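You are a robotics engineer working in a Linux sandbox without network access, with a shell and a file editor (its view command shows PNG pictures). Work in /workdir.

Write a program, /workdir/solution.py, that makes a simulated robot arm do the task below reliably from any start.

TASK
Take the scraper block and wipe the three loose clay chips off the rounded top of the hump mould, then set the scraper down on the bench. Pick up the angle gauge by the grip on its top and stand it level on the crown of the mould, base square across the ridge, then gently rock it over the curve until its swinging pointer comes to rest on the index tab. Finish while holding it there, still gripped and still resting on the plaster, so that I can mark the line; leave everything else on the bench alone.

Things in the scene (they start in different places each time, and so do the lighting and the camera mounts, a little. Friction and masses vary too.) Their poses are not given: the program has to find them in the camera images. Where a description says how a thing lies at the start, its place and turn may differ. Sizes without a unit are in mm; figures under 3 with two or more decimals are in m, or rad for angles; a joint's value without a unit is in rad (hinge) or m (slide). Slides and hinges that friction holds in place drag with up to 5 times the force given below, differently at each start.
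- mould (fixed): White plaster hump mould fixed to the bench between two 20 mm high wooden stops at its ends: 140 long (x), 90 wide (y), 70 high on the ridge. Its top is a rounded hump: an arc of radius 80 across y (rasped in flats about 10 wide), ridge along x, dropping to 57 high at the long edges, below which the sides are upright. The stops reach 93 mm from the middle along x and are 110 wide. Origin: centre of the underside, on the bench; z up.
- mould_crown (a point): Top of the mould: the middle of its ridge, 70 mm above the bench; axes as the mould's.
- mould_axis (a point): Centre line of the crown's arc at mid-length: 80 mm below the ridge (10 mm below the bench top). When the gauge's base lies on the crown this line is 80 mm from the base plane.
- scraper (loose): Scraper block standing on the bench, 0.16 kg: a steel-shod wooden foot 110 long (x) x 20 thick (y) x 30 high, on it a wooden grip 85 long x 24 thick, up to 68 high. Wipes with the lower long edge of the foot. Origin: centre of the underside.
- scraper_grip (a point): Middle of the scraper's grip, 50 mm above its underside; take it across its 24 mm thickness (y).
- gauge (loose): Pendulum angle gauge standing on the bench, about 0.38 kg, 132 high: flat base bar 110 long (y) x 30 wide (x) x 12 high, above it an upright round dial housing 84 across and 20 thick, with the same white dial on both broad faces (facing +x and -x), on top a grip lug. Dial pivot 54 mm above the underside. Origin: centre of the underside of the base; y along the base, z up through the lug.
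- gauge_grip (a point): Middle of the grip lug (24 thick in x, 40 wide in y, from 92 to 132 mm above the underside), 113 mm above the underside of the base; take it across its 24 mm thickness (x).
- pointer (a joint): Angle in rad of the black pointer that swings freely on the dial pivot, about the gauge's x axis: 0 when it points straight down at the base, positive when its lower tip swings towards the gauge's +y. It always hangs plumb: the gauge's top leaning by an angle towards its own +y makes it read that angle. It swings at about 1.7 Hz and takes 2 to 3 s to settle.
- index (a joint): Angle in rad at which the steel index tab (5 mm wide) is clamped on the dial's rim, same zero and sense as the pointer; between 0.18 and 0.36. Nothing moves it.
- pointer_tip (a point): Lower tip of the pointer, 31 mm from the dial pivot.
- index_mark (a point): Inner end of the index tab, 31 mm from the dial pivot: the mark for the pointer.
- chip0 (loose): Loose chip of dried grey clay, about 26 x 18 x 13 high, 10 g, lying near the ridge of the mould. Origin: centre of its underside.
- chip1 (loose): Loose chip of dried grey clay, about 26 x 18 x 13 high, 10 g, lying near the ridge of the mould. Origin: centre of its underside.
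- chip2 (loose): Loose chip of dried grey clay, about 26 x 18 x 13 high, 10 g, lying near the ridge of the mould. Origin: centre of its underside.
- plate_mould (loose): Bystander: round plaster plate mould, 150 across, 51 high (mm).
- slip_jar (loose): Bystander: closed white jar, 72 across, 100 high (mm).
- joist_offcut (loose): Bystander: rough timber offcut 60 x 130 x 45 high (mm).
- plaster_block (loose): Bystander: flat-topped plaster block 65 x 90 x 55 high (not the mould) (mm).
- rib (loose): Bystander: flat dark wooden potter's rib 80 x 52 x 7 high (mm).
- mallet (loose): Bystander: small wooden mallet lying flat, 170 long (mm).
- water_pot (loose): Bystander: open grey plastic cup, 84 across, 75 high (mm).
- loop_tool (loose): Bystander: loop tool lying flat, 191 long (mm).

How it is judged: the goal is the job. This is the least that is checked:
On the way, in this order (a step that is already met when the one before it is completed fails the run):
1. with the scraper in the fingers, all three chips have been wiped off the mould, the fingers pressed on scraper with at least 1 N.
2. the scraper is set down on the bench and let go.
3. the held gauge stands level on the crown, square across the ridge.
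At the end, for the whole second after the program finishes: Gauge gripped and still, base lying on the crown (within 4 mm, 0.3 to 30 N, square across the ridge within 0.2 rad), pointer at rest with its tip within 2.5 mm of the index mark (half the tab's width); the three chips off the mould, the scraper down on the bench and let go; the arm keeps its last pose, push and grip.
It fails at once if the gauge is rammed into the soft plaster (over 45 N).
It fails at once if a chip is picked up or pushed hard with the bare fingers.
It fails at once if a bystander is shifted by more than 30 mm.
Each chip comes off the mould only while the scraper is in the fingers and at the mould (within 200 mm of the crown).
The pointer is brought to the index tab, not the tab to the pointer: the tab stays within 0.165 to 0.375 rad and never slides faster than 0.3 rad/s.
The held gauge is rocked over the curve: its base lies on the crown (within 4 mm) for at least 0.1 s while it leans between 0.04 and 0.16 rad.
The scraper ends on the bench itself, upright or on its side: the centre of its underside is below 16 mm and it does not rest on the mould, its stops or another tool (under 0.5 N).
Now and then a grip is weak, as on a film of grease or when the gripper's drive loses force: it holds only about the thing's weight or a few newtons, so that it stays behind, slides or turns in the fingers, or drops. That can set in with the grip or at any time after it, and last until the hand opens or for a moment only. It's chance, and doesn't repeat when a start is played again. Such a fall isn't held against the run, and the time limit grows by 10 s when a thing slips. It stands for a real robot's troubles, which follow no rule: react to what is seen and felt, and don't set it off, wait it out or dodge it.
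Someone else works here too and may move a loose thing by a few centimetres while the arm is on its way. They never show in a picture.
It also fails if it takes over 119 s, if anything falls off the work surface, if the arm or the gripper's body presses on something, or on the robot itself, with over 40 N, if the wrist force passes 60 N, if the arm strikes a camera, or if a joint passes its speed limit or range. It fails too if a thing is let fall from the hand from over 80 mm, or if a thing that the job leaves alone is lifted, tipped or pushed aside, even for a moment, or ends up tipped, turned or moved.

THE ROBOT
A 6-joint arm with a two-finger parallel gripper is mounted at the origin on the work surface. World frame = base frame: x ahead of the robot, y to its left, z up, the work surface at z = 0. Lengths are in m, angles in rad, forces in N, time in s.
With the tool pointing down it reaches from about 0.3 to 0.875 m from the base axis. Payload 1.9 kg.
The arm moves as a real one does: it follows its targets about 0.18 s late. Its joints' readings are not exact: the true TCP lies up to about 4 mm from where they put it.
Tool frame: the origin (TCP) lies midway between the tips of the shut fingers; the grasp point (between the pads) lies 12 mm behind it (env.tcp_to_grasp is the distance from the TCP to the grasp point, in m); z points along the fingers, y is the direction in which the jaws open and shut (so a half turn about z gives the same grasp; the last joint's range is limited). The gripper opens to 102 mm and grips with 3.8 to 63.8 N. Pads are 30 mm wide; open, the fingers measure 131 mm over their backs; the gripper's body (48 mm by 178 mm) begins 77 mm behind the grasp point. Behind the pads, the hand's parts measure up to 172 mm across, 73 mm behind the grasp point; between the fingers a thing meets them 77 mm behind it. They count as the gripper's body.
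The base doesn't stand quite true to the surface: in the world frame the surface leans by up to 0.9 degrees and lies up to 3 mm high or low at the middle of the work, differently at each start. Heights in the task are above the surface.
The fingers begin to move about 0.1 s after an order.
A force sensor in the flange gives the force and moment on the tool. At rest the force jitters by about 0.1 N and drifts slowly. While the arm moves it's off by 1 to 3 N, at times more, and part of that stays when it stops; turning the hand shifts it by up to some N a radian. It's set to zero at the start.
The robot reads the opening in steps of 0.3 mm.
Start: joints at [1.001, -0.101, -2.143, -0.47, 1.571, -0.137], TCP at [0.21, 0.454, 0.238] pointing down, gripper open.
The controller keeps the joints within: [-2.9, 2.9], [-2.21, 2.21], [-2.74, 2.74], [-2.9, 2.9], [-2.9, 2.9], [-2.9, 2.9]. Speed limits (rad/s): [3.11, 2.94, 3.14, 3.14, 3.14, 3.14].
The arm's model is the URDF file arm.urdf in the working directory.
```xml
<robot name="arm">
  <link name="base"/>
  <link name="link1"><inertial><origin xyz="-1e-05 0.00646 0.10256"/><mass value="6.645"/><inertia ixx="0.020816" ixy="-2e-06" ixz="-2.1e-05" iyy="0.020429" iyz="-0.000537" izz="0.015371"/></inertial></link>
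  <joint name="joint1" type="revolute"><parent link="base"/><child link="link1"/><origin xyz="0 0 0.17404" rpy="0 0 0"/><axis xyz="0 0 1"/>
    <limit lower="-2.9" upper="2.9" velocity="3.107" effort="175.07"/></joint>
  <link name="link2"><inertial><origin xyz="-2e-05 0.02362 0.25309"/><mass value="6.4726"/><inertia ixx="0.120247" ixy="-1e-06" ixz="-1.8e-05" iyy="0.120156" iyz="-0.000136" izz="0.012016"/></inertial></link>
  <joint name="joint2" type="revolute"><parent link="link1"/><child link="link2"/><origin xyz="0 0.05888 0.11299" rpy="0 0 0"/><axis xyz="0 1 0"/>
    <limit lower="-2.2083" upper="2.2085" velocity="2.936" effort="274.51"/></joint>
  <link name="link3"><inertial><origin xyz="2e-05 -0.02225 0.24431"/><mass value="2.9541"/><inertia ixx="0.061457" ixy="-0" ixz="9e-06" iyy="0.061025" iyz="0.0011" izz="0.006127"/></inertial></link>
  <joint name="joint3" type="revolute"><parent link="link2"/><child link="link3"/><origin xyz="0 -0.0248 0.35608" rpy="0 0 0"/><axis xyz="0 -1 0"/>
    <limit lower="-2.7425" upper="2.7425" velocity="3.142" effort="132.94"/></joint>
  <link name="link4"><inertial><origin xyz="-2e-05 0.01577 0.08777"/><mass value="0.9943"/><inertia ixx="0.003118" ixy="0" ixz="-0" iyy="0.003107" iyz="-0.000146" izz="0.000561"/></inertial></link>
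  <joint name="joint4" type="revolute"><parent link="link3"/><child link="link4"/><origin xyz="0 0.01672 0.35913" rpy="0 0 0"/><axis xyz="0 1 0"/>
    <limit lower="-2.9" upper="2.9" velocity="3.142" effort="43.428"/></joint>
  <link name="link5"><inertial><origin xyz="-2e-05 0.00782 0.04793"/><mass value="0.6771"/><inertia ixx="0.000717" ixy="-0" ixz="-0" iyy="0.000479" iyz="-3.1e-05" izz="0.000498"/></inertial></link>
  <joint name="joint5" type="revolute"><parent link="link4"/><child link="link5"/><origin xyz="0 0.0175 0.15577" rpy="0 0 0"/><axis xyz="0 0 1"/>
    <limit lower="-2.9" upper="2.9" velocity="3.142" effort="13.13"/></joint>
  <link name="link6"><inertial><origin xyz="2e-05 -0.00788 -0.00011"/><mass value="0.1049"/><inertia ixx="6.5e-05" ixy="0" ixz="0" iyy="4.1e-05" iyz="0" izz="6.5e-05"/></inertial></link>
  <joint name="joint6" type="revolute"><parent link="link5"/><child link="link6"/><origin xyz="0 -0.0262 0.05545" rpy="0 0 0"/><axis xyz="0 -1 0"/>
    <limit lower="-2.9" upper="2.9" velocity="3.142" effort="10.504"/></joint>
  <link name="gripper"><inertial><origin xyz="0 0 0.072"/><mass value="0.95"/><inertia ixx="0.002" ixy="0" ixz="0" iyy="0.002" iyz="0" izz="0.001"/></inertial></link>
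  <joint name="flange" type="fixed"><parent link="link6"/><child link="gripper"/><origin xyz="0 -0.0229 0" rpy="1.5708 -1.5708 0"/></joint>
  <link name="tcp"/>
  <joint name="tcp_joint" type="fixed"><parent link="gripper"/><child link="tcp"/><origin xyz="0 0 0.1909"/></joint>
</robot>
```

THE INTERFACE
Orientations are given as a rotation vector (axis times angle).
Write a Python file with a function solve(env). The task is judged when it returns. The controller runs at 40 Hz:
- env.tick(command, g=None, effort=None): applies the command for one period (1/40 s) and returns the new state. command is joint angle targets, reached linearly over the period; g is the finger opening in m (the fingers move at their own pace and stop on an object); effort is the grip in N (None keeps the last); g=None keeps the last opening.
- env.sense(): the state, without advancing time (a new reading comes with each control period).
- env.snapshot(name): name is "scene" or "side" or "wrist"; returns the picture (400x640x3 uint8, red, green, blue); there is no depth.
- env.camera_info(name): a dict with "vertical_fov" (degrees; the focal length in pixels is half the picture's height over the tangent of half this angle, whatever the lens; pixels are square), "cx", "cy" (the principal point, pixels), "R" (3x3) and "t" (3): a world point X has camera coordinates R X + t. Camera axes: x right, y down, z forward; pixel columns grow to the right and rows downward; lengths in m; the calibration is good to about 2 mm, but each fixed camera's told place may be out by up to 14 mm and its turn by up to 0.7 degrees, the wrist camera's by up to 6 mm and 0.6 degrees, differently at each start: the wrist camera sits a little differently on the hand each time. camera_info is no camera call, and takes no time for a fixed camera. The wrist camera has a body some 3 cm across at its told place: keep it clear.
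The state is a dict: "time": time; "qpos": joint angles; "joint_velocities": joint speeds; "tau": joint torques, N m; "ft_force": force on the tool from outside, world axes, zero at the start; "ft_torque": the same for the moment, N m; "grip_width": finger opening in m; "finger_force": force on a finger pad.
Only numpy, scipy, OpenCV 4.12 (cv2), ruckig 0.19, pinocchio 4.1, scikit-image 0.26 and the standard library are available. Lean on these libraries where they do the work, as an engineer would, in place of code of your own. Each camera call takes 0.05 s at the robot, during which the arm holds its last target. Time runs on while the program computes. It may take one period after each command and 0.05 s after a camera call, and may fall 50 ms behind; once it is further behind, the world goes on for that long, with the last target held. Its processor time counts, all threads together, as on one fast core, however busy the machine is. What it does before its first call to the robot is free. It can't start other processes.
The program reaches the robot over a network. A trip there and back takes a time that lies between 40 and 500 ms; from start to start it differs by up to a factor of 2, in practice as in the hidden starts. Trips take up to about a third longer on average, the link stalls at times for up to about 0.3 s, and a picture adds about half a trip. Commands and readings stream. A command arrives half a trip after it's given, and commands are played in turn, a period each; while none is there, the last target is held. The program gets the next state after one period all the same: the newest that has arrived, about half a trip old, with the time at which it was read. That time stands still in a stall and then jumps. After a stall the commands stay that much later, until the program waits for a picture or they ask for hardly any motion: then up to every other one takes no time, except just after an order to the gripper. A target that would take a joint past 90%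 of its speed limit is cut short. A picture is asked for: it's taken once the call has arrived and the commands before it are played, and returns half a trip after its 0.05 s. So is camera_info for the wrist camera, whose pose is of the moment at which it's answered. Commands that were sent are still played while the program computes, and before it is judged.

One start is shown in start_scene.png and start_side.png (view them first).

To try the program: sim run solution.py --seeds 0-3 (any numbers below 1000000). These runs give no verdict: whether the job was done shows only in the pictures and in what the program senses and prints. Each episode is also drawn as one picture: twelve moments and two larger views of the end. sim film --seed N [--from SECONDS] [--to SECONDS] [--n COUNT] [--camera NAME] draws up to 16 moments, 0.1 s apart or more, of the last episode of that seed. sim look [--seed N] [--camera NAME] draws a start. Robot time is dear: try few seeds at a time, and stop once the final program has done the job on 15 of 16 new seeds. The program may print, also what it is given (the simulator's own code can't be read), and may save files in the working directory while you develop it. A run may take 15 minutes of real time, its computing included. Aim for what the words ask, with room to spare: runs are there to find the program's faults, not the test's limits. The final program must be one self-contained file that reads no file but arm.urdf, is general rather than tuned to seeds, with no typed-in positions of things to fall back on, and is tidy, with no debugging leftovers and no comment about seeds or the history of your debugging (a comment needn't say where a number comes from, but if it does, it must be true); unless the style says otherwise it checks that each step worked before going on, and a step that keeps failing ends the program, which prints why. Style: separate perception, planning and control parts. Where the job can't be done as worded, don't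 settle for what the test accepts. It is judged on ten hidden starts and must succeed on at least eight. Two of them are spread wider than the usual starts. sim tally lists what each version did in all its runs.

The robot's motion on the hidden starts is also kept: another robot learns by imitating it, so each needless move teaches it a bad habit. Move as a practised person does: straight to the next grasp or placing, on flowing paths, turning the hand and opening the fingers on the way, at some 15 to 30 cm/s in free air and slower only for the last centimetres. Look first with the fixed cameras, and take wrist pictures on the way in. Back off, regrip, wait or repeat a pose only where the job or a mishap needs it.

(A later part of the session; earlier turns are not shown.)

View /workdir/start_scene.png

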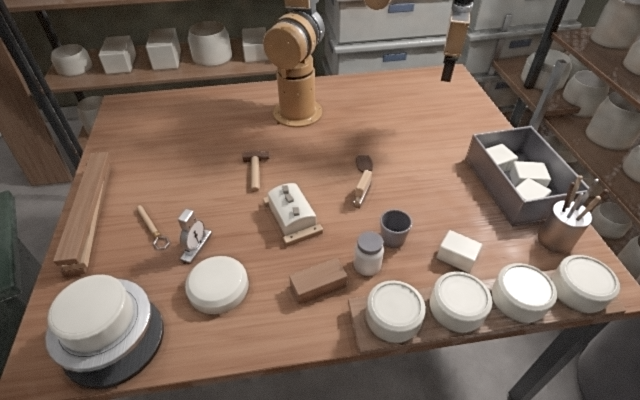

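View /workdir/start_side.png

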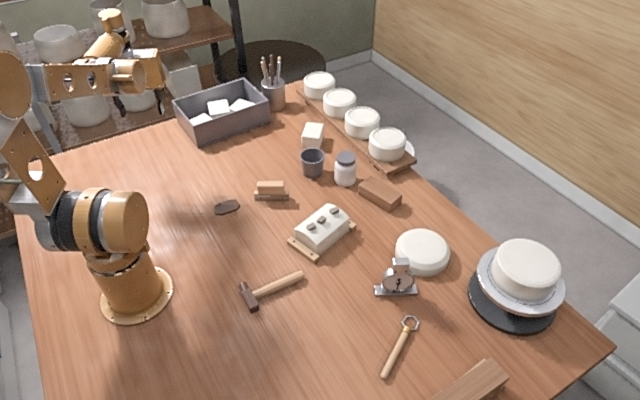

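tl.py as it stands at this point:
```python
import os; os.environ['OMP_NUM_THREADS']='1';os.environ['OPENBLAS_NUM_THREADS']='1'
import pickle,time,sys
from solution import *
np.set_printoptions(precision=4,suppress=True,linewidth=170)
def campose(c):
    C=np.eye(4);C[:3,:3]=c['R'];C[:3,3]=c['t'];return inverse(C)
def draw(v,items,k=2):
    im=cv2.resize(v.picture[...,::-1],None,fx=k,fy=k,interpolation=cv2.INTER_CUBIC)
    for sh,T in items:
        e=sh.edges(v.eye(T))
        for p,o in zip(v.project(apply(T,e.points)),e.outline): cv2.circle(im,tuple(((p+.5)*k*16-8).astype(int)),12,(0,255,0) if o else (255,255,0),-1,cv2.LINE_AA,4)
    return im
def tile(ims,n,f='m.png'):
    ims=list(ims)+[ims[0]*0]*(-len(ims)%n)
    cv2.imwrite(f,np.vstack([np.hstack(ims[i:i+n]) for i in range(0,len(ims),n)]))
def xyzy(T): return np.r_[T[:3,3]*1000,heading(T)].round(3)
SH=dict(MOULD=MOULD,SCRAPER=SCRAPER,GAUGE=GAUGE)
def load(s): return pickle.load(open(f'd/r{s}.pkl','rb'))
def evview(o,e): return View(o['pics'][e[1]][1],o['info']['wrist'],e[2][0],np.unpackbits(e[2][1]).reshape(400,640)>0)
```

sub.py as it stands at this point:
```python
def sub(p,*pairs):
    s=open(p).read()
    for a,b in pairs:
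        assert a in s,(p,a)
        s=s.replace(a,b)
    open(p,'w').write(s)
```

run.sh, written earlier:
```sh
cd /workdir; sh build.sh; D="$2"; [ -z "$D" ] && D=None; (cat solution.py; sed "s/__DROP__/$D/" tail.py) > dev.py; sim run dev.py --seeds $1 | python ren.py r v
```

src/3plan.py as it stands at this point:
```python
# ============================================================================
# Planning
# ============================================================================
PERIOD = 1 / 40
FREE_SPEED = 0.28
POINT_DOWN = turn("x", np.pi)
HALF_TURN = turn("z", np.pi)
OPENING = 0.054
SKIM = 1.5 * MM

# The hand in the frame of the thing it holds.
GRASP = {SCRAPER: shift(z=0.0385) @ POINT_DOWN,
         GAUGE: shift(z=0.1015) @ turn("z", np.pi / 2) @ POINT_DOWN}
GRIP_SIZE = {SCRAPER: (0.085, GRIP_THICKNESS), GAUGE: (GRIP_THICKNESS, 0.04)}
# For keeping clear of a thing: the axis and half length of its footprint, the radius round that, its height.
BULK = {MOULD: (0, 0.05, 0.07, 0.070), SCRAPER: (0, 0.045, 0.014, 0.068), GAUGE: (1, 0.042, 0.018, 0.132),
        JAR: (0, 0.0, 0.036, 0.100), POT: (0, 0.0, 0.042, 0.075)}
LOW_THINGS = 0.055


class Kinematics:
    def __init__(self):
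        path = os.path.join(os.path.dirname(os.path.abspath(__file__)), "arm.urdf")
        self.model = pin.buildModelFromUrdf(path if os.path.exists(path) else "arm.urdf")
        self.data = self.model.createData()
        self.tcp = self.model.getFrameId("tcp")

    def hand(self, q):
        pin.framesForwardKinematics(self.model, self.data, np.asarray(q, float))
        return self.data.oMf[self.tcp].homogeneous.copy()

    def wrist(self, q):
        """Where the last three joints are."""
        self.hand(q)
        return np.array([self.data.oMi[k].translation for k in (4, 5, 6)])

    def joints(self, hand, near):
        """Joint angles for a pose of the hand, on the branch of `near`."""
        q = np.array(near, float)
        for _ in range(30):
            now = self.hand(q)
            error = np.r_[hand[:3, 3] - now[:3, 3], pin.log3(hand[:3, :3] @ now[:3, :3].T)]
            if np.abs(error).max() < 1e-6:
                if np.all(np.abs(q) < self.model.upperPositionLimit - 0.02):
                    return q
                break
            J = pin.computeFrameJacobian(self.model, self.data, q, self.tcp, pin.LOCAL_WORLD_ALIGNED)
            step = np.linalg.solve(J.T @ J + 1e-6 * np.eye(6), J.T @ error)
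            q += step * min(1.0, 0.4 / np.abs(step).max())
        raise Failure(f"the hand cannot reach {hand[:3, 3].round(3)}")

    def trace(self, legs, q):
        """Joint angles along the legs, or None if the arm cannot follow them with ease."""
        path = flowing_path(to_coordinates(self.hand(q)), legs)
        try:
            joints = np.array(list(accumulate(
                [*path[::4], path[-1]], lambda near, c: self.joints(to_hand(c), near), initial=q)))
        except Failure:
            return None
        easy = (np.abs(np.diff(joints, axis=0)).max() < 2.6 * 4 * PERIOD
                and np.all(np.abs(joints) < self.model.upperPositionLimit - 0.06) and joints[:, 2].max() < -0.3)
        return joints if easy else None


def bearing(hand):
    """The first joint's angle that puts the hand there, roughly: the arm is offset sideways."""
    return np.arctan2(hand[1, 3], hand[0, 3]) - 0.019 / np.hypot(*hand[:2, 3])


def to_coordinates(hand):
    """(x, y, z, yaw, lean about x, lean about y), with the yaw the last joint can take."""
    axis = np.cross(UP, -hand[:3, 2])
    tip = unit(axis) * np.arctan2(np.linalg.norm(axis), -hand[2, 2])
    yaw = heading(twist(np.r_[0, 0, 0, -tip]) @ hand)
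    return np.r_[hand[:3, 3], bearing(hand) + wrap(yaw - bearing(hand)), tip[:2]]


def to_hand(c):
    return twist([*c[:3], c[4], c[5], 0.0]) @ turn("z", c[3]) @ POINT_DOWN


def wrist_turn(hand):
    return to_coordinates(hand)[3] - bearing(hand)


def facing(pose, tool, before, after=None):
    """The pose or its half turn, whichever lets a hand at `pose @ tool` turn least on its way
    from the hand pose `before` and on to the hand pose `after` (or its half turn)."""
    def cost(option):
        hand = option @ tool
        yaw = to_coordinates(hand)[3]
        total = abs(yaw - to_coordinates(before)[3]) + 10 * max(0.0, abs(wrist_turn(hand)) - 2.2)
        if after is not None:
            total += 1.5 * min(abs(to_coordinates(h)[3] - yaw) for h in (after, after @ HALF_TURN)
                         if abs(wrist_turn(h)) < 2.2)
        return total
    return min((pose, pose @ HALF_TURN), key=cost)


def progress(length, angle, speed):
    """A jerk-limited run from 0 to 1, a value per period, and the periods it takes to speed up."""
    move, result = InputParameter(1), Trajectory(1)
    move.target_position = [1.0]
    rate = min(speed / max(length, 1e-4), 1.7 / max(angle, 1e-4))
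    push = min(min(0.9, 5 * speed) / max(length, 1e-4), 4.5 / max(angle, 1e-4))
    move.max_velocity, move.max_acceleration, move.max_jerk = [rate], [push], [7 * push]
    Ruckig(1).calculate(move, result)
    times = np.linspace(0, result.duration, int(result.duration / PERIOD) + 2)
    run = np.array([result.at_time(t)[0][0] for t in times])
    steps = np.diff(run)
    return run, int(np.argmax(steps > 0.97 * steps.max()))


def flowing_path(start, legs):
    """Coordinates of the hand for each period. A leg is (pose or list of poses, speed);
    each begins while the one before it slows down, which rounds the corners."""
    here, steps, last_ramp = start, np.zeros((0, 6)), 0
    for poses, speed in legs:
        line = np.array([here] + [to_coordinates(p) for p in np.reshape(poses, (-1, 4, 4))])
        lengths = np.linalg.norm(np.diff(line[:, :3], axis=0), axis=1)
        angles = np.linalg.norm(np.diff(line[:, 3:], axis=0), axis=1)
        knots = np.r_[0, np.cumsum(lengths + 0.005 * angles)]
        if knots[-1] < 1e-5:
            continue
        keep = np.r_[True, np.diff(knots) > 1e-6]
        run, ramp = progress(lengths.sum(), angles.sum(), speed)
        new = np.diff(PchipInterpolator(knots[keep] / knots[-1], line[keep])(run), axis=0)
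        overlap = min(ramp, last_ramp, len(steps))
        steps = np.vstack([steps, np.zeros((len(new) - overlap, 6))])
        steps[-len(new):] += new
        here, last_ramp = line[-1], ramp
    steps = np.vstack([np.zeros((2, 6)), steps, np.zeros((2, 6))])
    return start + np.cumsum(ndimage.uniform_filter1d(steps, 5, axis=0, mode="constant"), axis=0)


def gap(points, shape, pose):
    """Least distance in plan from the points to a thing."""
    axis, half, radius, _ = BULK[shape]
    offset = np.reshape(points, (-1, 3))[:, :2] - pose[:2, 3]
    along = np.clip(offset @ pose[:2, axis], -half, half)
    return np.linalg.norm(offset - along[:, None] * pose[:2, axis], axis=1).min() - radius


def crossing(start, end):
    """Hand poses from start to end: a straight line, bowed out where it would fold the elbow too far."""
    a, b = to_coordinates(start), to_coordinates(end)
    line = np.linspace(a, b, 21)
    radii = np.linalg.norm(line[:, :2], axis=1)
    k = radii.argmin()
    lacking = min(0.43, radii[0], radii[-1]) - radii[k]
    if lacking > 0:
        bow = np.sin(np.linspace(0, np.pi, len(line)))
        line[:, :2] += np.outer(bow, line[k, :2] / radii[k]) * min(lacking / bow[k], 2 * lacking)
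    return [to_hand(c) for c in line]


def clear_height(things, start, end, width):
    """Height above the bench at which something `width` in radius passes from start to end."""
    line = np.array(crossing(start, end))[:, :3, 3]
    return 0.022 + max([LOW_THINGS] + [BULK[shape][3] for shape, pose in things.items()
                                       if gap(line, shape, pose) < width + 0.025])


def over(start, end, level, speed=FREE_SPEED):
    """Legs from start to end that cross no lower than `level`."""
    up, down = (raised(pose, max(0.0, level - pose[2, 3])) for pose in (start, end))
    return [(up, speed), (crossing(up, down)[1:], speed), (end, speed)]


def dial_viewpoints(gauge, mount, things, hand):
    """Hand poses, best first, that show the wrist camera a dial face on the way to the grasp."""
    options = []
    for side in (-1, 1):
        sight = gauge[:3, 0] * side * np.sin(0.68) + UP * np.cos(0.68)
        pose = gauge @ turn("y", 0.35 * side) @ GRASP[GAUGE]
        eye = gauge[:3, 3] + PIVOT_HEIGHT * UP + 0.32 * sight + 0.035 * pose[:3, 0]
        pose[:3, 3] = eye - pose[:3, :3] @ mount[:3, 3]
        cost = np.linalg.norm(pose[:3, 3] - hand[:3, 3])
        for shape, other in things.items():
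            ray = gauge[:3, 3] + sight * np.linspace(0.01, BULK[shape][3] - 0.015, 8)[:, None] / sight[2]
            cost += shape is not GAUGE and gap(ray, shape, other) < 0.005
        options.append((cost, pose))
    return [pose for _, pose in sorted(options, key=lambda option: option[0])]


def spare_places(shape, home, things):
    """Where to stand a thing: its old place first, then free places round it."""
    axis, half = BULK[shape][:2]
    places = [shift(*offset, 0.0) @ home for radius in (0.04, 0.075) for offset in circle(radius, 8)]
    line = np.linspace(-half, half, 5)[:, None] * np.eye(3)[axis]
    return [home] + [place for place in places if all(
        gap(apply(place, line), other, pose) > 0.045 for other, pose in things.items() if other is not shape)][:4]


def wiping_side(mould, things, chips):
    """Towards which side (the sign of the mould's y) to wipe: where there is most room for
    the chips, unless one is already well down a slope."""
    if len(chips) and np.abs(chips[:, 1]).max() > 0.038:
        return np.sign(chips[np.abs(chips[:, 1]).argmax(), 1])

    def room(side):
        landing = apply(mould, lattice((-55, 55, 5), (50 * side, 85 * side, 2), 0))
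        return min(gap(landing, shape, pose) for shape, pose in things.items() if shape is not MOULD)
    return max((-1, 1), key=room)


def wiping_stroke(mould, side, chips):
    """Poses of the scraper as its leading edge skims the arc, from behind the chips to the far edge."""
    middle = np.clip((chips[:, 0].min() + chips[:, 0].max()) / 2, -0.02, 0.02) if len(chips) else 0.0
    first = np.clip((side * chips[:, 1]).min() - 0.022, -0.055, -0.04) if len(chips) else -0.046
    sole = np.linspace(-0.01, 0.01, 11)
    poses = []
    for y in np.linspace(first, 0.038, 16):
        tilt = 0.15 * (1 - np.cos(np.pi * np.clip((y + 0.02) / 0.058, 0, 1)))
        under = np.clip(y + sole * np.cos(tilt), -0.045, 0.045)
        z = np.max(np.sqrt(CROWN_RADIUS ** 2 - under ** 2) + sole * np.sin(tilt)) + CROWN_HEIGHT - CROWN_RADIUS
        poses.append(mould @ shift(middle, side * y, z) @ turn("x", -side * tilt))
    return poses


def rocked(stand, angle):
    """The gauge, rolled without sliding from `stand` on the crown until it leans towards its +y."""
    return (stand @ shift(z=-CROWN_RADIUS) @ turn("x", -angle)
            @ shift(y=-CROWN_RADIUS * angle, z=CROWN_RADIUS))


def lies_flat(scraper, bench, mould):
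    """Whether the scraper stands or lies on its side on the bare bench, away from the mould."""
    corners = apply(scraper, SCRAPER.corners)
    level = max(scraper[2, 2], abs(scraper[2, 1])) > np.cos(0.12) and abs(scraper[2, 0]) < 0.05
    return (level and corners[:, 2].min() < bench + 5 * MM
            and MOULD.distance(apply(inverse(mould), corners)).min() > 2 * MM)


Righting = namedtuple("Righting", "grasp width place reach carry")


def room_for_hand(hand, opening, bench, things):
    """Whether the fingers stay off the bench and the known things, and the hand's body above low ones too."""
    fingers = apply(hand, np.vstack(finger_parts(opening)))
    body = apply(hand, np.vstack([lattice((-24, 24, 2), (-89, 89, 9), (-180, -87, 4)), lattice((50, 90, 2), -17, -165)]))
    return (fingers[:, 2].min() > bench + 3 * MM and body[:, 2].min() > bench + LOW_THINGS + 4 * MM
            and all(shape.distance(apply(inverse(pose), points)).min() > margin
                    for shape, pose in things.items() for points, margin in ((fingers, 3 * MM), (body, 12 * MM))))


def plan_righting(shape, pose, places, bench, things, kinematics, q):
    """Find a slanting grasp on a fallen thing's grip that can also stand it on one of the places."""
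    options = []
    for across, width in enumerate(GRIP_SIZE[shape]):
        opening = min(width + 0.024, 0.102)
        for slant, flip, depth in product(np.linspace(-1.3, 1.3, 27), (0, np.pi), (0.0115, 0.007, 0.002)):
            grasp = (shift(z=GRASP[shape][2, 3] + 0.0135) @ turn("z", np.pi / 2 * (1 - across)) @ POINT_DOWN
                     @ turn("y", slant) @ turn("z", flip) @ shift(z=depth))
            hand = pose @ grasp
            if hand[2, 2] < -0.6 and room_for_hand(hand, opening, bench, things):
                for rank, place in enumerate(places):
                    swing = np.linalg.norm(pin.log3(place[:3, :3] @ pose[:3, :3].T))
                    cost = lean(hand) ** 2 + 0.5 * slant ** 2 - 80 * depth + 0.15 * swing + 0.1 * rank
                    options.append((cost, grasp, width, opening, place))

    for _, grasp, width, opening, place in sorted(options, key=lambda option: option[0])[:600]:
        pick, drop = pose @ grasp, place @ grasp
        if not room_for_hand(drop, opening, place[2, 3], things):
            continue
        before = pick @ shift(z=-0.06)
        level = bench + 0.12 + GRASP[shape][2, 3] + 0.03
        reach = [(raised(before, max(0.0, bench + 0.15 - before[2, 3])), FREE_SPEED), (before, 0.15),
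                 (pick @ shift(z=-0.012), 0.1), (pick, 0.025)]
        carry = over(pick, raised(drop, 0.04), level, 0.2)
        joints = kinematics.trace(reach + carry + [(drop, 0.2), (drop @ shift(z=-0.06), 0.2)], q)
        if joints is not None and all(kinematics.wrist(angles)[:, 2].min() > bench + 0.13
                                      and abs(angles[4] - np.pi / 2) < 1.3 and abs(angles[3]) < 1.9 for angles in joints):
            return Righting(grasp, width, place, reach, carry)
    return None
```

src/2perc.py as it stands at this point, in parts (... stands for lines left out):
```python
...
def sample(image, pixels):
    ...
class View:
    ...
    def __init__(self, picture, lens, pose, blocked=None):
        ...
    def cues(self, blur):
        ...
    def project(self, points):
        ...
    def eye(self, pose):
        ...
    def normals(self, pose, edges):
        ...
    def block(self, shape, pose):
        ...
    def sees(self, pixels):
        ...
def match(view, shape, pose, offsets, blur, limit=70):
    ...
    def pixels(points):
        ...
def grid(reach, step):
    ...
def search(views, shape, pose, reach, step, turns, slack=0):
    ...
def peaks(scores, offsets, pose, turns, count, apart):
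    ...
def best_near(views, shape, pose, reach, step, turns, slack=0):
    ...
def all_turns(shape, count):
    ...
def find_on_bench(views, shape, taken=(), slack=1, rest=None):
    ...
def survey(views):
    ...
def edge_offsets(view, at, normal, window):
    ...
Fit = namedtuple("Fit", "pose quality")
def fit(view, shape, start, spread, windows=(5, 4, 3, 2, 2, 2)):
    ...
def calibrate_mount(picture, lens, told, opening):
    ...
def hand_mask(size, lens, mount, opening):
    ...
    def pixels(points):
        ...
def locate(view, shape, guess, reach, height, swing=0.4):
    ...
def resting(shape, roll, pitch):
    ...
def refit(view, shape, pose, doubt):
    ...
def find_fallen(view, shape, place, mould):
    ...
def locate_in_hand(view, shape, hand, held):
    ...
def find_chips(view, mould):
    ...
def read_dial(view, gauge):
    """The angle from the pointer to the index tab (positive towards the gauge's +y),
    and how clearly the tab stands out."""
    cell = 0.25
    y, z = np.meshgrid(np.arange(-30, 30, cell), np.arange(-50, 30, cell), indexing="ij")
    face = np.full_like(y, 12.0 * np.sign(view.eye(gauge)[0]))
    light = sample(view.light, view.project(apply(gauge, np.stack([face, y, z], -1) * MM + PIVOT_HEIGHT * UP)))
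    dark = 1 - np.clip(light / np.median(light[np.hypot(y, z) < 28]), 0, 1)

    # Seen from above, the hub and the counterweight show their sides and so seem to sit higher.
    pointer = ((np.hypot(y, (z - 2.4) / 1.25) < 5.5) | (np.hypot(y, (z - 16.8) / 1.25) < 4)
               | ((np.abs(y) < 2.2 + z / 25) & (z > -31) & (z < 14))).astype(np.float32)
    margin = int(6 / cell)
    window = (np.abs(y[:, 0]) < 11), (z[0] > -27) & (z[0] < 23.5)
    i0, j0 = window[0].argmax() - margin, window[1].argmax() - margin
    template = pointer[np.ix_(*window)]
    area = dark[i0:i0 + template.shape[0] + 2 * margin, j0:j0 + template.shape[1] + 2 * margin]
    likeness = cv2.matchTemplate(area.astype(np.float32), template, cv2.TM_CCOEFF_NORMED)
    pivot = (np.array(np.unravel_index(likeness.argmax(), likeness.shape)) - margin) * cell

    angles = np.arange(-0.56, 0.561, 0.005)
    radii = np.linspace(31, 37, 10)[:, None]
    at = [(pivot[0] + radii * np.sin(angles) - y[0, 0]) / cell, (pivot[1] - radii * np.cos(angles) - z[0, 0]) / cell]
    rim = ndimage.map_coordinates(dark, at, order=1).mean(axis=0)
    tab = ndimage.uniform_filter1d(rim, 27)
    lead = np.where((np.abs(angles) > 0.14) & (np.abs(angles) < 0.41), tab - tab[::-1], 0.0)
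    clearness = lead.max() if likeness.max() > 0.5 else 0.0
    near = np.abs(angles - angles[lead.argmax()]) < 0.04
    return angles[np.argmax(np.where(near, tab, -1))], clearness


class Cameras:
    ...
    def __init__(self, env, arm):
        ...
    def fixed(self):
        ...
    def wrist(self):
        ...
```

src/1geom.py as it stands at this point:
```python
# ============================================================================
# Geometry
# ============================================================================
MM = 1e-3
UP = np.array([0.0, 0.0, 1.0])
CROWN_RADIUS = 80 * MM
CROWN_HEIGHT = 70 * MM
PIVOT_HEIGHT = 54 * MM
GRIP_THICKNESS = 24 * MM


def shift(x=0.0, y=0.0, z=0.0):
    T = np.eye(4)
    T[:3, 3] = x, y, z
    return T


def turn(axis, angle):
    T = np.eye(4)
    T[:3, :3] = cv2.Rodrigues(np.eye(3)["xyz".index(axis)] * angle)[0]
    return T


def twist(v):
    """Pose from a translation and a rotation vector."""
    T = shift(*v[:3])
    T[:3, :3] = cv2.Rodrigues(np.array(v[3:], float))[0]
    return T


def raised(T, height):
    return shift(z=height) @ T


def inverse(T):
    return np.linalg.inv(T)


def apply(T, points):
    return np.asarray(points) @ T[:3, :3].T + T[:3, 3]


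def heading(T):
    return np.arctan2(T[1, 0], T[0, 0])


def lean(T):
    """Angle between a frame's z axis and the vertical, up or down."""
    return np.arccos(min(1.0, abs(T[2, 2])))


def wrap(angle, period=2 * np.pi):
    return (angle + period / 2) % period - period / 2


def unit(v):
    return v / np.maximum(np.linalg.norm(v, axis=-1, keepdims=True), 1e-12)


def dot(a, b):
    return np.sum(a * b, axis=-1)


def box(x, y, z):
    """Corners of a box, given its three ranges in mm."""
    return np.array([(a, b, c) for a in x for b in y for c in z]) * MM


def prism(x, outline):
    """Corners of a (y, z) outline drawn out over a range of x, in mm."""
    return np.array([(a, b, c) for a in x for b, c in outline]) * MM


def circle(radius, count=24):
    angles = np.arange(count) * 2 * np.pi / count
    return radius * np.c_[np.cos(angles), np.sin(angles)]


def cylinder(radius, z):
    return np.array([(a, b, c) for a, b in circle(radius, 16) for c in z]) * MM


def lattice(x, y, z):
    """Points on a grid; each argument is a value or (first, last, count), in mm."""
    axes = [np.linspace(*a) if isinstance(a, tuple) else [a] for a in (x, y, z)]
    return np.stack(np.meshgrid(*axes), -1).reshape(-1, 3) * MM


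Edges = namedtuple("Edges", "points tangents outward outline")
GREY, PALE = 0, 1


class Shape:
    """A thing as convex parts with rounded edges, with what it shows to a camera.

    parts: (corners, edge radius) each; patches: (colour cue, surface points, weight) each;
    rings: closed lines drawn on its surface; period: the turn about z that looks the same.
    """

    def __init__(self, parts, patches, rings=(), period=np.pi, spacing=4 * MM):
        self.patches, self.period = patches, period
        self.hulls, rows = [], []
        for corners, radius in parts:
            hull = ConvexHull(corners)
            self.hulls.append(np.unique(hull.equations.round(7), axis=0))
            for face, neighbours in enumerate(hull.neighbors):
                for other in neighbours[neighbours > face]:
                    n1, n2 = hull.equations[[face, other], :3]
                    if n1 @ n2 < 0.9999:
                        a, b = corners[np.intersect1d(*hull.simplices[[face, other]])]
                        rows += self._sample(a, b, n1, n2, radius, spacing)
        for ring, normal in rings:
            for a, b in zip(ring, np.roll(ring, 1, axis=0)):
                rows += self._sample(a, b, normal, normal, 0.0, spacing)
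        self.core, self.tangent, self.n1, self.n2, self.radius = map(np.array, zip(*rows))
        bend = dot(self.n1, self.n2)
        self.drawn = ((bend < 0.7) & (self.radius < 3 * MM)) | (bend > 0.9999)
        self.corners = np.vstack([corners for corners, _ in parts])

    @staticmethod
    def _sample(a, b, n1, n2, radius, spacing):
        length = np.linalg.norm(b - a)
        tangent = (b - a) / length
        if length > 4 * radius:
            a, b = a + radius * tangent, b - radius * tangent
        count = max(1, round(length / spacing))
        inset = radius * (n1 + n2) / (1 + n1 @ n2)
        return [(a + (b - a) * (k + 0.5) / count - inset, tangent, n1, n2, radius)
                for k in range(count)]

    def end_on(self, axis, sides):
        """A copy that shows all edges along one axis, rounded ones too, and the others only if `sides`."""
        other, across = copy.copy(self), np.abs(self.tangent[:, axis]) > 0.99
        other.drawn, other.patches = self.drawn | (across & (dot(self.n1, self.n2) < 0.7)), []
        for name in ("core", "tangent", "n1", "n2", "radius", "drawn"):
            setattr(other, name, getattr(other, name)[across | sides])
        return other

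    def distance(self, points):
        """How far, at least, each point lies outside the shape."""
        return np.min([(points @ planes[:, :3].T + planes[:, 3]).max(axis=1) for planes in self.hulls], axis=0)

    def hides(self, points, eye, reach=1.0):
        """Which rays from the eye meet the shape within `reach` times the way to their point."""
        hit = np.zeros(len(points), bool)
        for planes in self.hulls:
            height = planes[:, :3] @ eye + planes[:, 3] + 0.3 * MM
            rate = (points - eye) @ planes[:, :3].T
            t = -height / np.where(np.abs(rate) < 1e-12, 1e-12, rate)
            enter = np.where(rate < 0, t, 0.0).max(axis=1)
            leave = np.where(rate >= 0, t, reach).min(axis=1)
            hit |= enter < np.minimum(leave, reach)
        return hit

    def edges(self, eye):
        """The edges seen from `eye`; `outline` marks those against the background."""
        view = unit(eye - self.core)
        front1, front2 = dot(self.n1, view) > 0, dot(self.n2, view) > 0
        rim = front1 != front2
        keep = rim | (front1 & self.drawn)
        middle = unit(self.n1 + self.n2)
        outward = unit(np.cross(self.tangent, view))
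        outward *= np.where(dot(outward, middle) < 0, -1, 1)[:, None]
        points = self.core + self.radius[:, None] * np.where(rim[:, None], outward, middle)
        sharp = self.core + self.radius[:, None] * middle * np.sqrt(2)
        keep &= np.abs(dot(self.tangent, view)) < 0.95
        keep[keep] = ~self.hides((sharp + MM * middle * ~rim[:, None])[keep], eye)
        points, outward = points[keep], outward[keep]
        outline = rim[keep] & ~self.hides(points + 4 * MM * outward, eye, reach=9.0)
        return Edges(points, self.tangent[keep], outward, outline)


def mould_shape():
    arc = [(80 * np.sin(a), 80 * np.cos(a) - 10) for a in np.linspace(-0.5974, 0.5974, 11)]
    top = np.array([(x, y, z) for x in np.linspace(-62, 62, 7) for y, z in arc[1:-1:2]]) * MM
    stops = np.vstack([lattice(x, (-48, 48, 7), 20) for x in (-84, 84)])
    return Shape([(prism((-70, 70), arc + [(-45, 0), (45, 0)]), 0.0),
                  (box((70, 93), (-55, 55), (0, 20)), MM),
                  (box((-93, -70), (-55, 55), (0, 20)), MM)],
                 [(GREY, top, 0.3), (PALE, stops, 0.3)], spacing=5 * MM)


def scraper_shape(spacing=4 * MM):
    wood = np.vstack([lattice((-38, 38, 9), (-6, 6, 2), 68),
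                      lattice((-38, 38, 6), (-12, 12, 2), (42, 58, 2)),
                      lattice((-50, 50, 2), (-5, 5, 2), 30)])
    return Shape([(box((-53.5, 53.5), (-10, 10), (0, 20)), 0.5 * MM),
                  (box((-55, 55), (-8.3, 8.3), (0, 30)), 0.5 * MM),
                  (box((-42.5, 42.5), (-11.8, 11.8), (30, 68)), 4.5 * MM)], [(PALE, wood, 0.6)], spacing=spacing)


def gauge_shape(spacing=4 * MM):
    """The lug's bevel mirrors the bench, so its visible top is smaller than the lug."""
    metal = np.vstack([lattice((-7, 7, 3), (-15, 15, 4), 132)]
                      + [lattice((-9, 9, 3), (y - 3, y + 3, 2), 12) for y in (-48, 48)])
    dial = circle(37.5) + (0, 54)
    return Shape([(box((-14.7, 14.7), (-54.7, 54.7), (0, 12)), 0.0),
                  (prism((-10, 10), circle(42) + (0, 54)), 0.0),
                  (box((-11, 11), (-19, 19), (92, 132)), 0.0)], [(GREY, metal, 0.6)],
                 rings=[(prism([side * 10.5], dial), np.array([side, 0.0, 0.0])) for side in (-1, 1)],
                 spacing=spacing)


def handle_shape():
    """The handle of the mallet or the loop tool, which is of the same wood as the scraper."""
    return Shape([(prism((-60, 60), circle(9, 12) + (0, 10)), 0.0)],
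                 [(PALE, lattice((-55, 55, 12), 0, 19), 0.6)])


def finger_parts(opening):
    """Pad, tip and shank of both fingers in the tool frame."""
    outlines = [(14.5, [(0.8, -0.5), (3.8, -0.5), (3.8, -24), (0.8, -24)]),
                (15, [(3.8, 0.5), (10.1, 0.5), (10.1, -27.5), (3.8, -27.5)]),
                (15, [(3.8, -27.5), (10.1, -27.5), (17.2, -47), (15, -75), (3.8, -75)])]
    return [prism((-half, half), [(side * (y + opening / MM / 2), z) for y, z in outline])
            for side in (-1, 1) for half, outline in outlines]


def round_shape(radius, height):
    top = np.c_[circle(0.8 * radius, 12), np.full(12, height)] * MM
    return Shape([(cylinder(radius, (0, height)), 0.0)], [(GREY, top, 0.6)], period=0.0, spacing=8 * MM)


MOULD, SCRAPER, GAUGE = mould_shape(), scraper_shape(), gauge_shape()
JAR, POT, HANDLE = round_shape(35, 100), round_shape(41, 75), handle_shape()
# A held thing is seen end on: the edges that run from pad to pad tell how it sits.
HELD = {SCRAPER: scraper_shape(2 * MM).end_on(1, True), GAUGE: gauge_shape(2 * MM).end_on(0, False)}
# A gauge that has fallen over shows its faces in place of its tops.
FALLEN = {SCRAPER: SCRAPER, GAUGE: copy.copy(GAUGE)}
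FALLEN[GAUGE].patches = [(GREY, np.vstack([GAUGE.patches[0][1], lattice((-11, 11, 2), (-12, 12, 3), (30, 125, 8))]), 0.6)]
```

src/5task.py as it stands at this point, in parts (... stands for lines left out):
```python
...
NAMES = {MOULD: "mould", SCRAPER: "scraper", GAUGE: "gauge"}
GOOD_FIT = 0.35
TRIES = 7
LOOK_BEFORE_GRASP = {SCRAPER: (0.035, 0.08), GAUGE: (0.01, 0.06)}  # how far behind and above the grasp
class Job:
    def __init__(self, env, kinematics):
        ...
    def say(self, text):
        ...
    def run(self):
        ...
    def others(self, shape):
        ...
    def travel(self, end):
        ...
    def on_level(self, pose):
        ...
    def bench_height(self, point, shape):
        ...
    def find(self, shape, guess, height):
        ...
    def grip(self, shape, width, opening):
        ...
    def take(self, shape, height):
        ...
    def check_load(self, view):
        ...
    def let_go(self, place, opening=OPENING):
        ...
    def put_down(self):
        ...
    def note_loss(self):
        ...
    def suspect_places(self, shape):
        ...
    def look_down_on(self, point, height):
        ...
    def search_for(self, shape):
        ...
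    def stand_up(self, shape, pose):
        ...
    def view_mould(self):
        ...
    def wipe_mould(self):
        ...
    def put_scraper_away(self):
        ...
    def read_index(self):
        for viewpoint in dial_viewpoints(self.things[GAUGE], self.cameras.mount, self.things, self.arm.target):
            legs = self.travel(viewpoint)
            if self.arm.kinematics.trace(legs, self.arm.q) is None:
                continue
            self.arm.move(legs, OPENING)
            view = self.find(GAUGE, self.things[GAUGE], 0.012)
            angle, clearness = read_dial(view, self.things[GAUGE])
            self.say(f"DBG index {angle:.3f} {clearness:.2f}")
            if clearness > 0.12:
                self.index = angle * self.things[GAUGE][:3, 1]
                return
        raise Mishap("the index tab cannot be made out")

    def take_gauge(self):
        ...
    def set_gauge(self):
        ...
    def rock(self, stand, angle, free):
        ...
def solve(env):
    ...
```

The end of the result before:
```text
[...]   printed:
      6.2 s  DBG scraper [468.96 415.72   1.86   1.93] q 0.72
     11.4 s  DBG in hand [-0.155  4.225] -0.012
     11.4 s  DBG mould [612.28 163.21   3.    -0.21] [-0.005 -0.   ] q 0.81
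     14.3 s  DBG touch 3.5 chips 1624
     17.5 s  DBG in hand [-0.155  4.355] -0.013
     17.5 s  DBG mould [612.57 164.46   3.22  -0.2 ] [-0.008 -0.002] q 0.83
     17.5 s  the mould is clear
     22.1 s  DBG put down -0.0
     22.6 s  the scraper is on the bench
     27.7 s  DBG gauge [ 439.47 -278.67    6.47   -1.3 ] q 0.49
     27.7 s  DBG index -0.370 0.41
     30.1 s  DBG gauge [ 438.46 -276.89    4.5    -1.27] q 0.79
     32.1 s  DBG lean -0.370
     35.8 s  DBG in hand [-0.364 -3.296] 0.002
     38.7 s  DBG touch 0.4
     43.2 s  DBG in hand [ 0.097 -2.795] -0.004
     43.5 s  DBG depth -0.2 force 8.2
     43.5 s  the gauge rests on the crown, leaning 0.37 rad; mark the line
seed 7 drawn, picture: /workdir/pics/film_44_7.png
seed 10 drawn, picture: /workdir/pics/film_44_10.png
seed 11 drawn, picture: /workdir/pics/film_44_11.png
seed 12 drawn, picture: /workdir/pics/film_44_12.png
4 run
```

```bash
cd /workdir; cat > endv.py <<'E'
from tl import *
K=Kinematics();ims=[]
for s in sys.argv[1:]:
    o=load(s);n,p,st,_=o['pics'][-1];c=o['info']['scene'];v=View(p,c,campose(c));H=K.hand(st['qpos']);T=H@inverse(GRASP[GAUGE])
    T=best_near([v],GAUGE,T,.03,.0015,[0])[1];sd=np.sign(v.eye(T)[0])
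    y,z=np.meshgrid(np.linspace(-50,50,300),np.linspace(100,-10,330))
    im=cv2.remap(p[...,::-1],v.project(apply(T,np.stack([y*0+sd*12,y*sd,z],-1)*MM)).astype(np.float32),None,cv2.INTER_LANCZOS4)
    g=im[60:220,80:220];im=np.clip((im-float(g.min()))*240/(np.percentile(g,95)-g.min()),0,255).astype(np.uint8)
    cv2.putText(im,f'{s} lean {lean(H):.2f}',(3,14),0,.5,(0,0,255))
    u=v.project(T[:3,3]).astype(int);w=cv2.resize(np.pad(p[...,::-1],((99,99),(99,99),(0,0)))[u[1]+99-45:u[1]+99+55,u[0]+99-75:u[0]+99+75],None,fx=2,fy=2,interpolation=cv2.INTER_CUBIC)
    ims.append(np.vstack([im,w]))
tile(ims,min(6,len(ims)))
E
python endv.py 3 4 5 6 7 8 9 10 11 12 1 2
```

View /workdir/m.png

View /workdir/pics/film_44_12.png

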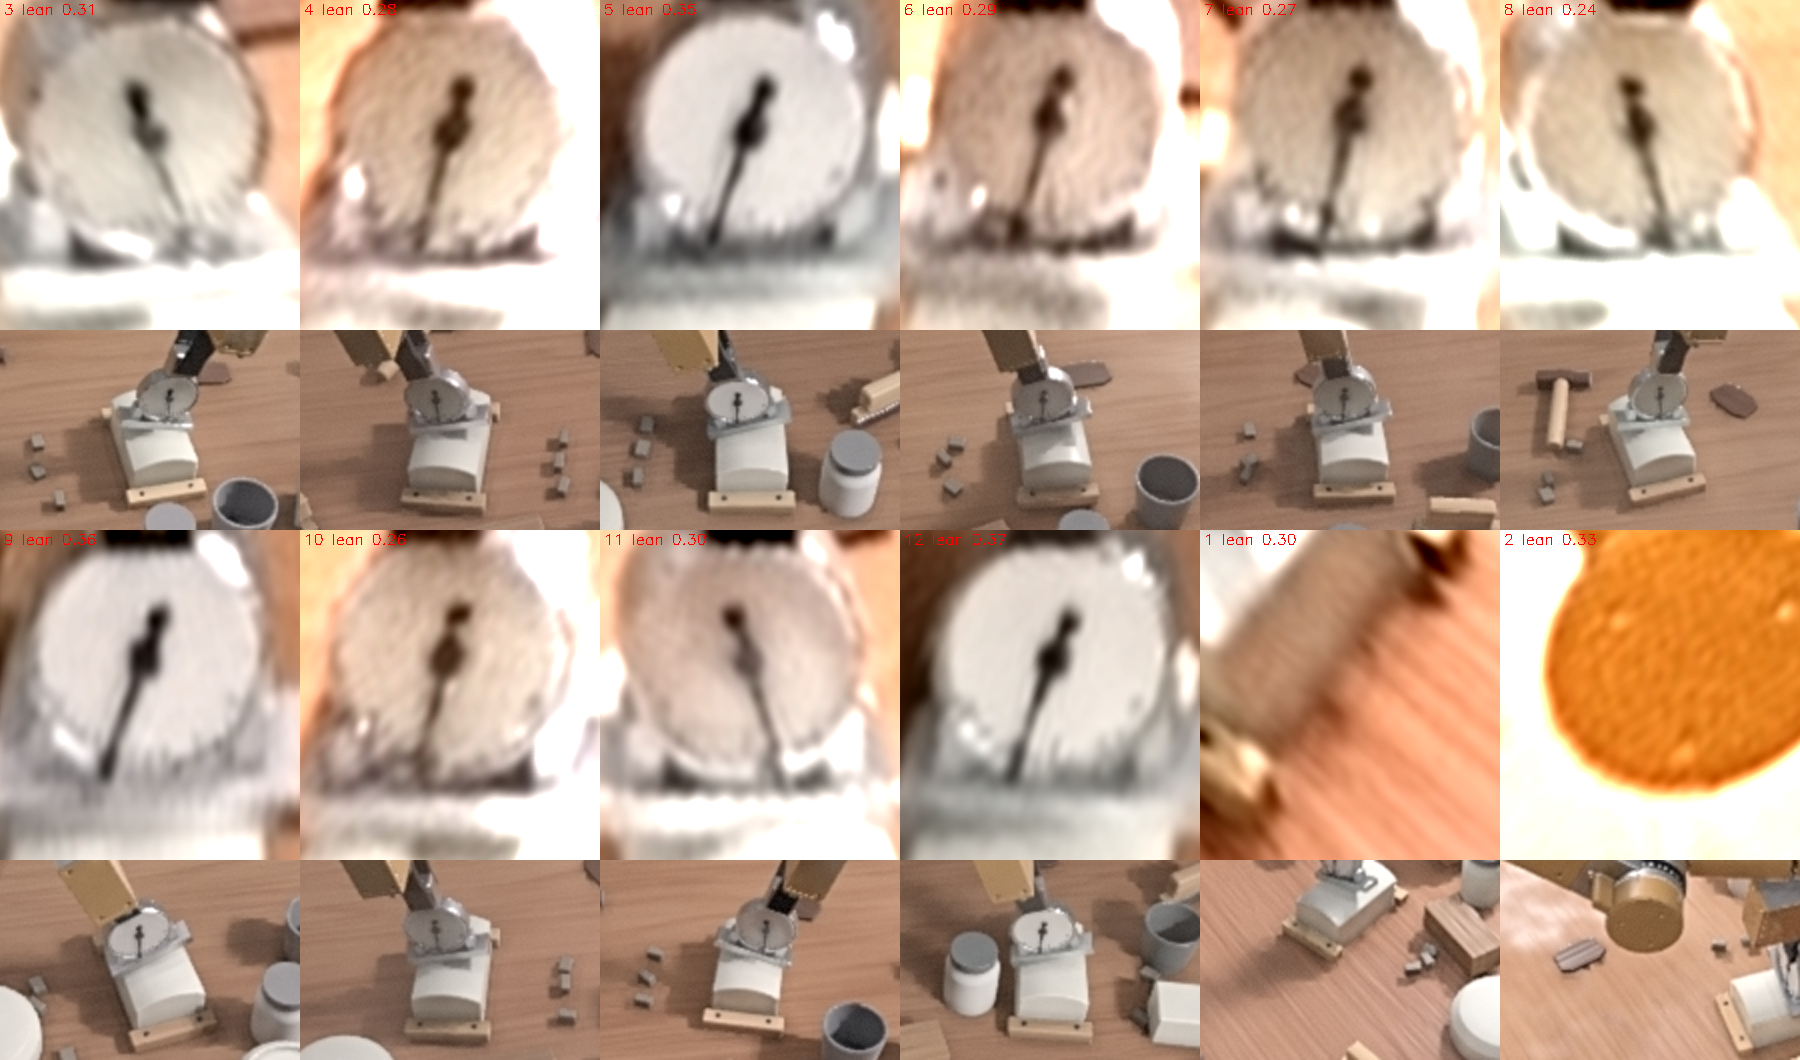

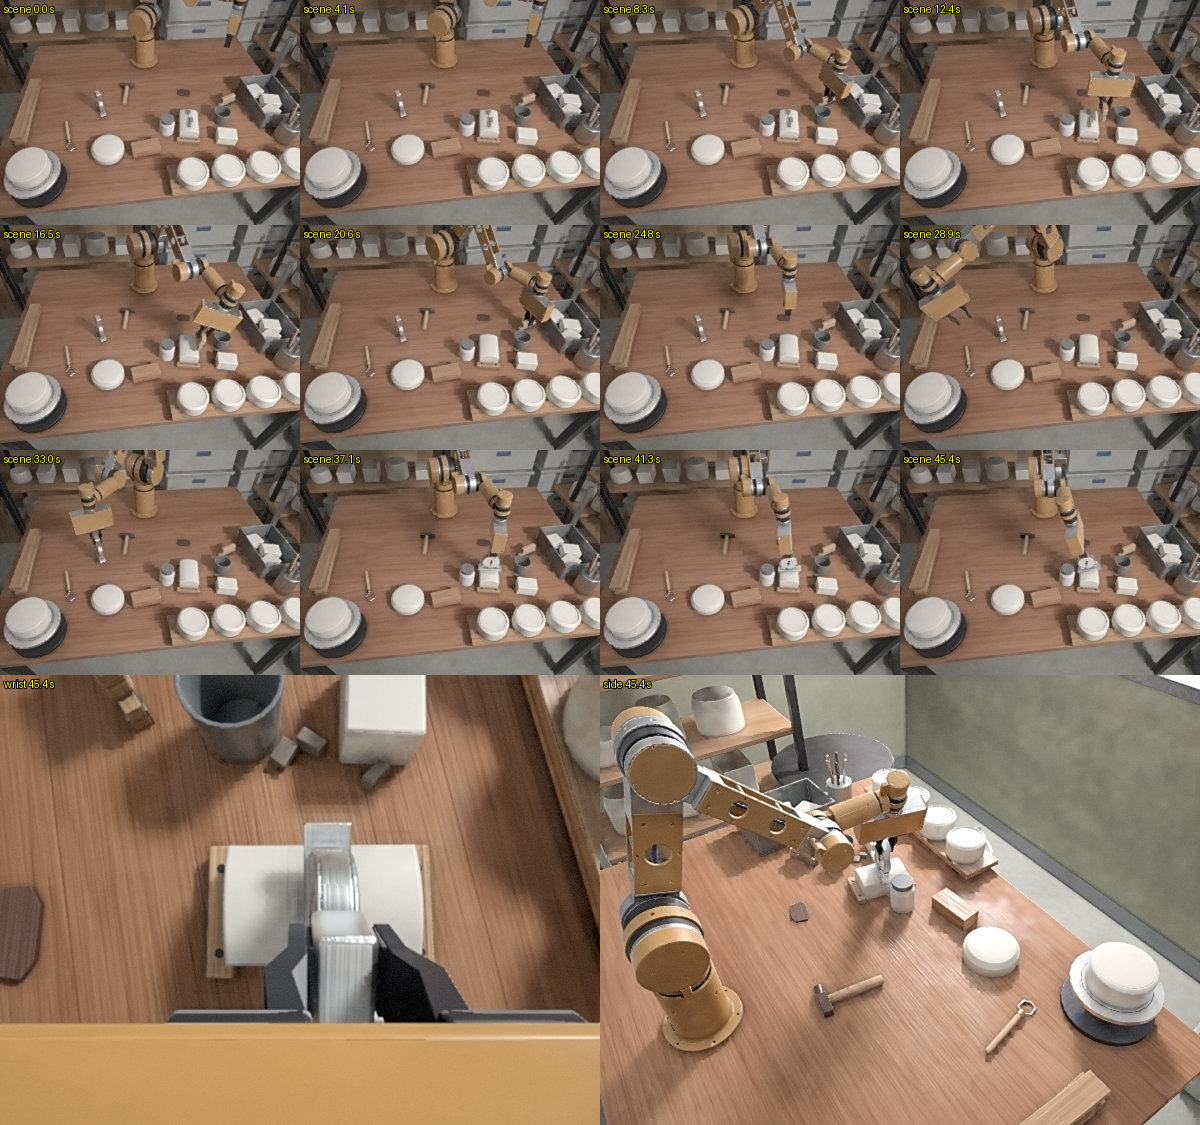

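```bash
cd /workdir; python - <<'E'
from sub import sub
sub('src/3plan.py',("    for side in (-1, 1):\n        sight","    for side, distance in product((-1, 1), (0.32, 0.35, 0.38)):\n        sight"),("+ 0.32 * sight","+ distance * sight"),
("cost = np.linalg.norm(pose[:3, 3] - hand[:3, 3])","cost = np.linalg.norm(pose[:3, 3] - hand[:3, 3]) + distance"),
("options.append((cost, pose))\n    return [pose for _, pose in sorted(options, key=lambda option: option[0])]","options.append((cost, side, pose))\n    return [option[1:] for option in sorted(options, key=lambda option: option[0])]"),
('"""Hand poses, best first, that show the wrist camera a dial face on the way to the grasp."""','"""(face, hand pose) pairs, best first, that show the wrist camera a dial face on the way to the grasp."""'),
('''    def room(side):
        landing = apply(mould, lattice((-55, 55, 5), (50 * side, 85 * side, 2), 0))
        return min(gap(landing, shape, pose) for shape, pose in things.items() if shape is not MOULD)
    return max((-1, 1), key=room)
''','''    def crowding(side):
        swept = apply(mould, lattice((-55, 55, 5), 65 * side, 0))
        landing = apply(mould, lattice((-55, 55, 5), (70 * side, 170 * side, 5), 0))
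        return sum(4 * max(0.0, 0.035 - gap(swept, shape, pose))
                   + (1.0 if shape is SCRAPER else 0.3) * max(0.0, 0.04 - gap(landing, shape, pose))
                   for shape, pose in things.items() if shape is not MOULD)
    return min((-1, 1), key=crowding)
'''))
sub('src/2perc.py',("    return angles[np.argmax(np.where(near, tab, -1))], clearness","    angle = angles[np.argmax(np.where(near, tab, -1))]\n    return np.copysign(np.clip(abs(angle), *INDEX_RANGE), angle), clearness"))
sub('src/1geom.py',("GRIP_THICKNESS = 24 * MM\n","GRIP_THICKNESS = 24 * MM\nINDEX_RANGE = (0.18, 0.36)\n"))
sub('src/5task.py',("        for viewpoint in dial_viewpoints","        tried = set()\n        for face, viewpoint in dial_viewpoints"),("            if self.arm.kinematics.trace(legs, self.arm.q) is None:\n                continue\n","            if face in tried or self.arm.kinematics.trace(legs, self.arm.q) is None:\n                continue\n            tried.add(face)\n"))
sub('tail.py',("g=0.05;","g=0.036;"),("s.k==14","s.k==8"))
E
sh run.sh 13-14 '{1:1.5}';sh run.sh 15-16 '{2:1.4}'
```

```text
seed 13: ran (51.49 s, 3.68 s of it while the program computed)
  peaks (forces smoothed over 0.04 s; joint_speed as a share of its limit): {'wrist_N': 14.57, 'joint_speed': 0.51}; upsets: ['scraper was moved 32 mm at 6.7 s']
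  printed:
      8.1 s  DBG scraper [ 554.14 -378.22    3.58   -1.19] q 0.71
    INJECT drop 11.8
     12.8 s  wipe_mould: the load slipped out of the fingers
     14.7 s  DBG search q 0.65 [[0.873, 0.485, 0.058, 0.562], [-0.488, 0.868, 0.092, -0.174], [-0.006, -0.109, 0.994, 0.003]]
     17.3 s  DBG refit q 0.57 [[0.895, 0.443, 0.042, 0.564], [-0.445, 0.893, 0.064, -0.174], [-0.01, -0.076, 0.997, 0.005]]
     18.6 s  DBG scraper [ 565.08 -170.39    4.29   -0.51] q 0.79
     22.9 s  DBG in hand [-0.923  5.909] -0.001
     22.9 s  DBG mould [611.28  23.23   1.04  -0.15] [ 0.004 -0.   ] q 0.74
     25.4 s  DBG touch 4.8 chips 1322
     28.8 s  DBG in hand [-0.93   6.073] -0.001
     28.8 s  DBG mould [611.18  24.37   0.89  -0.14] [ 0.005 -0.004] q 0.67
     28.8 s  the mould is clear
     32.5 s  DBG put down 0.0
     33.0 s  the scraper is on the bench
     35.4 s  DBG gauge [474.5  148.06   0.79  -1.02] q 0.48
     35.4 s  DBG index 0.360 0.52
     37.8 s  DBG gauge [477.79 146.39   1.43  -1.  ] q 0.68
     39.8 s  DBG lean 0.360
     42.0 s  DBG in hand [-2.625 -3.171] 0.016
     44.9 s  DBG touch -0.7
     49.4 s  DBG in hand [-2.822  0.039] 0.014
     49.6 s  DBG depth 0.1 force 7.9
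     49.6 s  the gauge rests on the crown, leaning 0.36 rad; mark the line
seed 14: ran (18.81 s, 3.02 s of it while the program computed)
  peaks (forces smoothed over 0.04 s; joint_speed as a share of its limit): {'wrist_N': 5.03, 'joint_speed': 0.21}
  printed:
      7.9 s  DBG scraper [ 559.19 -342.63    4.66    0.08] q 0.74
    INJECT drop 11.3417
     12.5 s  wipe_mould: the load slipped out of the fingers
     14.3 s  DBG search q 0.75 [[-0.999, -0.014, 0.038, 0.557], [0.036, 0.122, 0.992, -0.125], [-0.019, 0.992, -0.121, 0.021]]
     16.9 s  DBG refit q 0.73 [[-0.999, -0.001, 0.039, 0.558], [0.038, 0.103, 0.994, -0.125], [-0.005, 0.995, -0.102, 0.019]]
    Stopped: the scraper has fallen where the hand cannot take it.
seed 13 drawn, picture: /workdir/pics/film_46_13.png
seed 14 drawn, picture: /workdir/pics/film_46_14.png
2 run
seed 15: ran (62.17 s, 9.04 s of it while the program computed)
  peaks (forces smoothed over 0.04 s; joint_speed as a share of its limit): {'wrist_N': 40.83, 'joint_speed': 0.48}
  printed:
      5.8 s  DBG scraper [410.31 311.03   2.16   0.88] q 0.72
     10.6 s  DBG in hand [0.169 0.588] -0.010
     10.6 s  DBG mould [485.47  13.15  -1.01  -0.29] [ 0.006 -0.005] q 0.70
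     13.9 s  DBG touch 0.1 chips 1406
     16.9 s  DBG in hand [0.06  1.025] -0.010
     16.9 s  DBG mould [485.89  17.58  -1.    -0.28] [ 0.011 -0.007] q 0.72
     16.9 s  the mould is clear
     20.5 s  DBG put down 0.0
     21.0 s  the scraper is on the bench
     24.4 s  DBG gauge [ 498.81 -140.59   -0.31    0.01] q 0.47
     24.4 s  DBG index 0.325 0.61
     26.4 s  DBG gauge [ 497.88 -139.35   -0.6     0.04] q 0.58
     28.3 s  DBG lean 0.325
    INJECT drop 29.6167
     30.5 s  DBG in hand [0.342 1.616] -0.047
     31.0 s  DBG touch 21.8
     35.4 s  DBG in hand [ 0.411 -0.007] -0.001
     35.6 s  DBG depth 2.2 force -2.8
     35.8 s  DBG depth 2.4 force -2.8
     36.0 s  DBG depth 2.6 force -2.7
     36.2 s  DBG depth 2.8 force -2.8
     36.2 s  DBG depth 3.0 force -2.7
     36.6 s  DBG depth 3.2 force -2.4
     36.8 s  DBG depth 3.4 force -1.6
     37.0 s  DBG depth 3.6 force 0.5
     38.8 s  set_gauge: the gauge has shifted in the fingers
     40.2 s  DBG gauge [484.24   4.09  89.01  -0.29] q 0.46
     42.1 s  DBG lean 0.325
     43.3 s  DBG in hand [ 0.143 21.14 ] -0.004
     45.8 s  DBG touch 0.5
     46.2 s  set_gauge: the gauge has shifted in the fingers
     47.4 s  DBG gauge [432.64  20.24  69.39  -0.29] q 0.18
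     47.4 s  set_gauge: the gauge is not standing where it was
     48.7 s  DBG search q 0.44 [[-0.281, -0.057, -0.958, 0.569], [-0.96, 0.03, 0.28, 0.046], [0.013, 0.998, -0.063, 0.059]]
     53.3 s  DBG refit q 0.33 [[-0.287, -0.046, -0.957, 0.561], [-0.957, 0.065, 0.284, 0.033], [0.049, 0.997, -0.063, 0.066]]
     57.7 s  DBG search q 0.82 [[0.008, -0.99, 0.142, 0.606], [-0.048, 0.142, 0.989, 0.144], [-0.999, -0.015, -0.046, 0.019]]
     60.3 s  DBG refit q 0.76 [[0.003, -0.989, 0.151, 0.606], [-0.086, 0.15, 0.985, 0.145], [-0.996, -0.016, -0.085, 0.019]]
    Stopped: the gauge has fallen where the hand cannot take it.
seed 16: ran (41.01 s, 6.93 s of it while the program computed)
  peaks (forces smoothed over 0.04 s; joint_speed as a share of its limit): {'wrist_N': 10.96, 'joint_speed': 0.53}; upsets: ['scraper was moved 20 mm at 6.3 s']
  printed:
      7.7 s  DBG scraper [ 477.3  -385.84    7.47    1.23] q 0.55
     12.6 s  DBG in hand [0.228 2.26 ] -0.000
     12.6 s  DBG mould [460.83  81.11   4.07  -0.1 ] [ 0.004 -0.001] q 0.72
     15.7 s  DBG touch 1.0 chips 1313
     18.6 s  DBG in hand [0.26  2.042] -0.001
     18.6 s  DBG mould [460.65  80.1    4.07  -0.1 ] [ 0.005 -0.   ] q 0.72
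     18.6 s  the mould is clear
     22.9 s  DBG put down -0.0
     23.3 s  the scraper is on the bench
     26.9 s  DBG gauge [500.82 297.61   2.76   0.48] q 0.50
     26.9 s  DBG index -0.270 0.32
     28.6 s  DBG gauge [499.47 296.94   1.15   0.46] q 0.60
     30.4 s  DBG lean -0.270
    INJECT drop 31.825
     32.8 s  set_gauge: the load slipped out of the fingers
     34.0 s  DBG search q 0.47 [[0.109, -0.04, 0.993, 0.392], [0.993, 0.045, -0.107, 0.124], [-0.041, 0.998, 0.045, 0.057]]
     39.3 s  DBG refit q 0.40 [[0.091, -0.057, 0.994, 0.392], [0.995, 0.053, -0.088, 0.127], [-0.048, 0.997, 0.062, 0.07]]
    Stopped: the gauge has fallen where the hand cannot take it.
seed 15 drawn, picture: /workdir/pics/film_48_15.png
seed 16 drawn, picture: /workdir/pics/film_48_16.png
2 run
```

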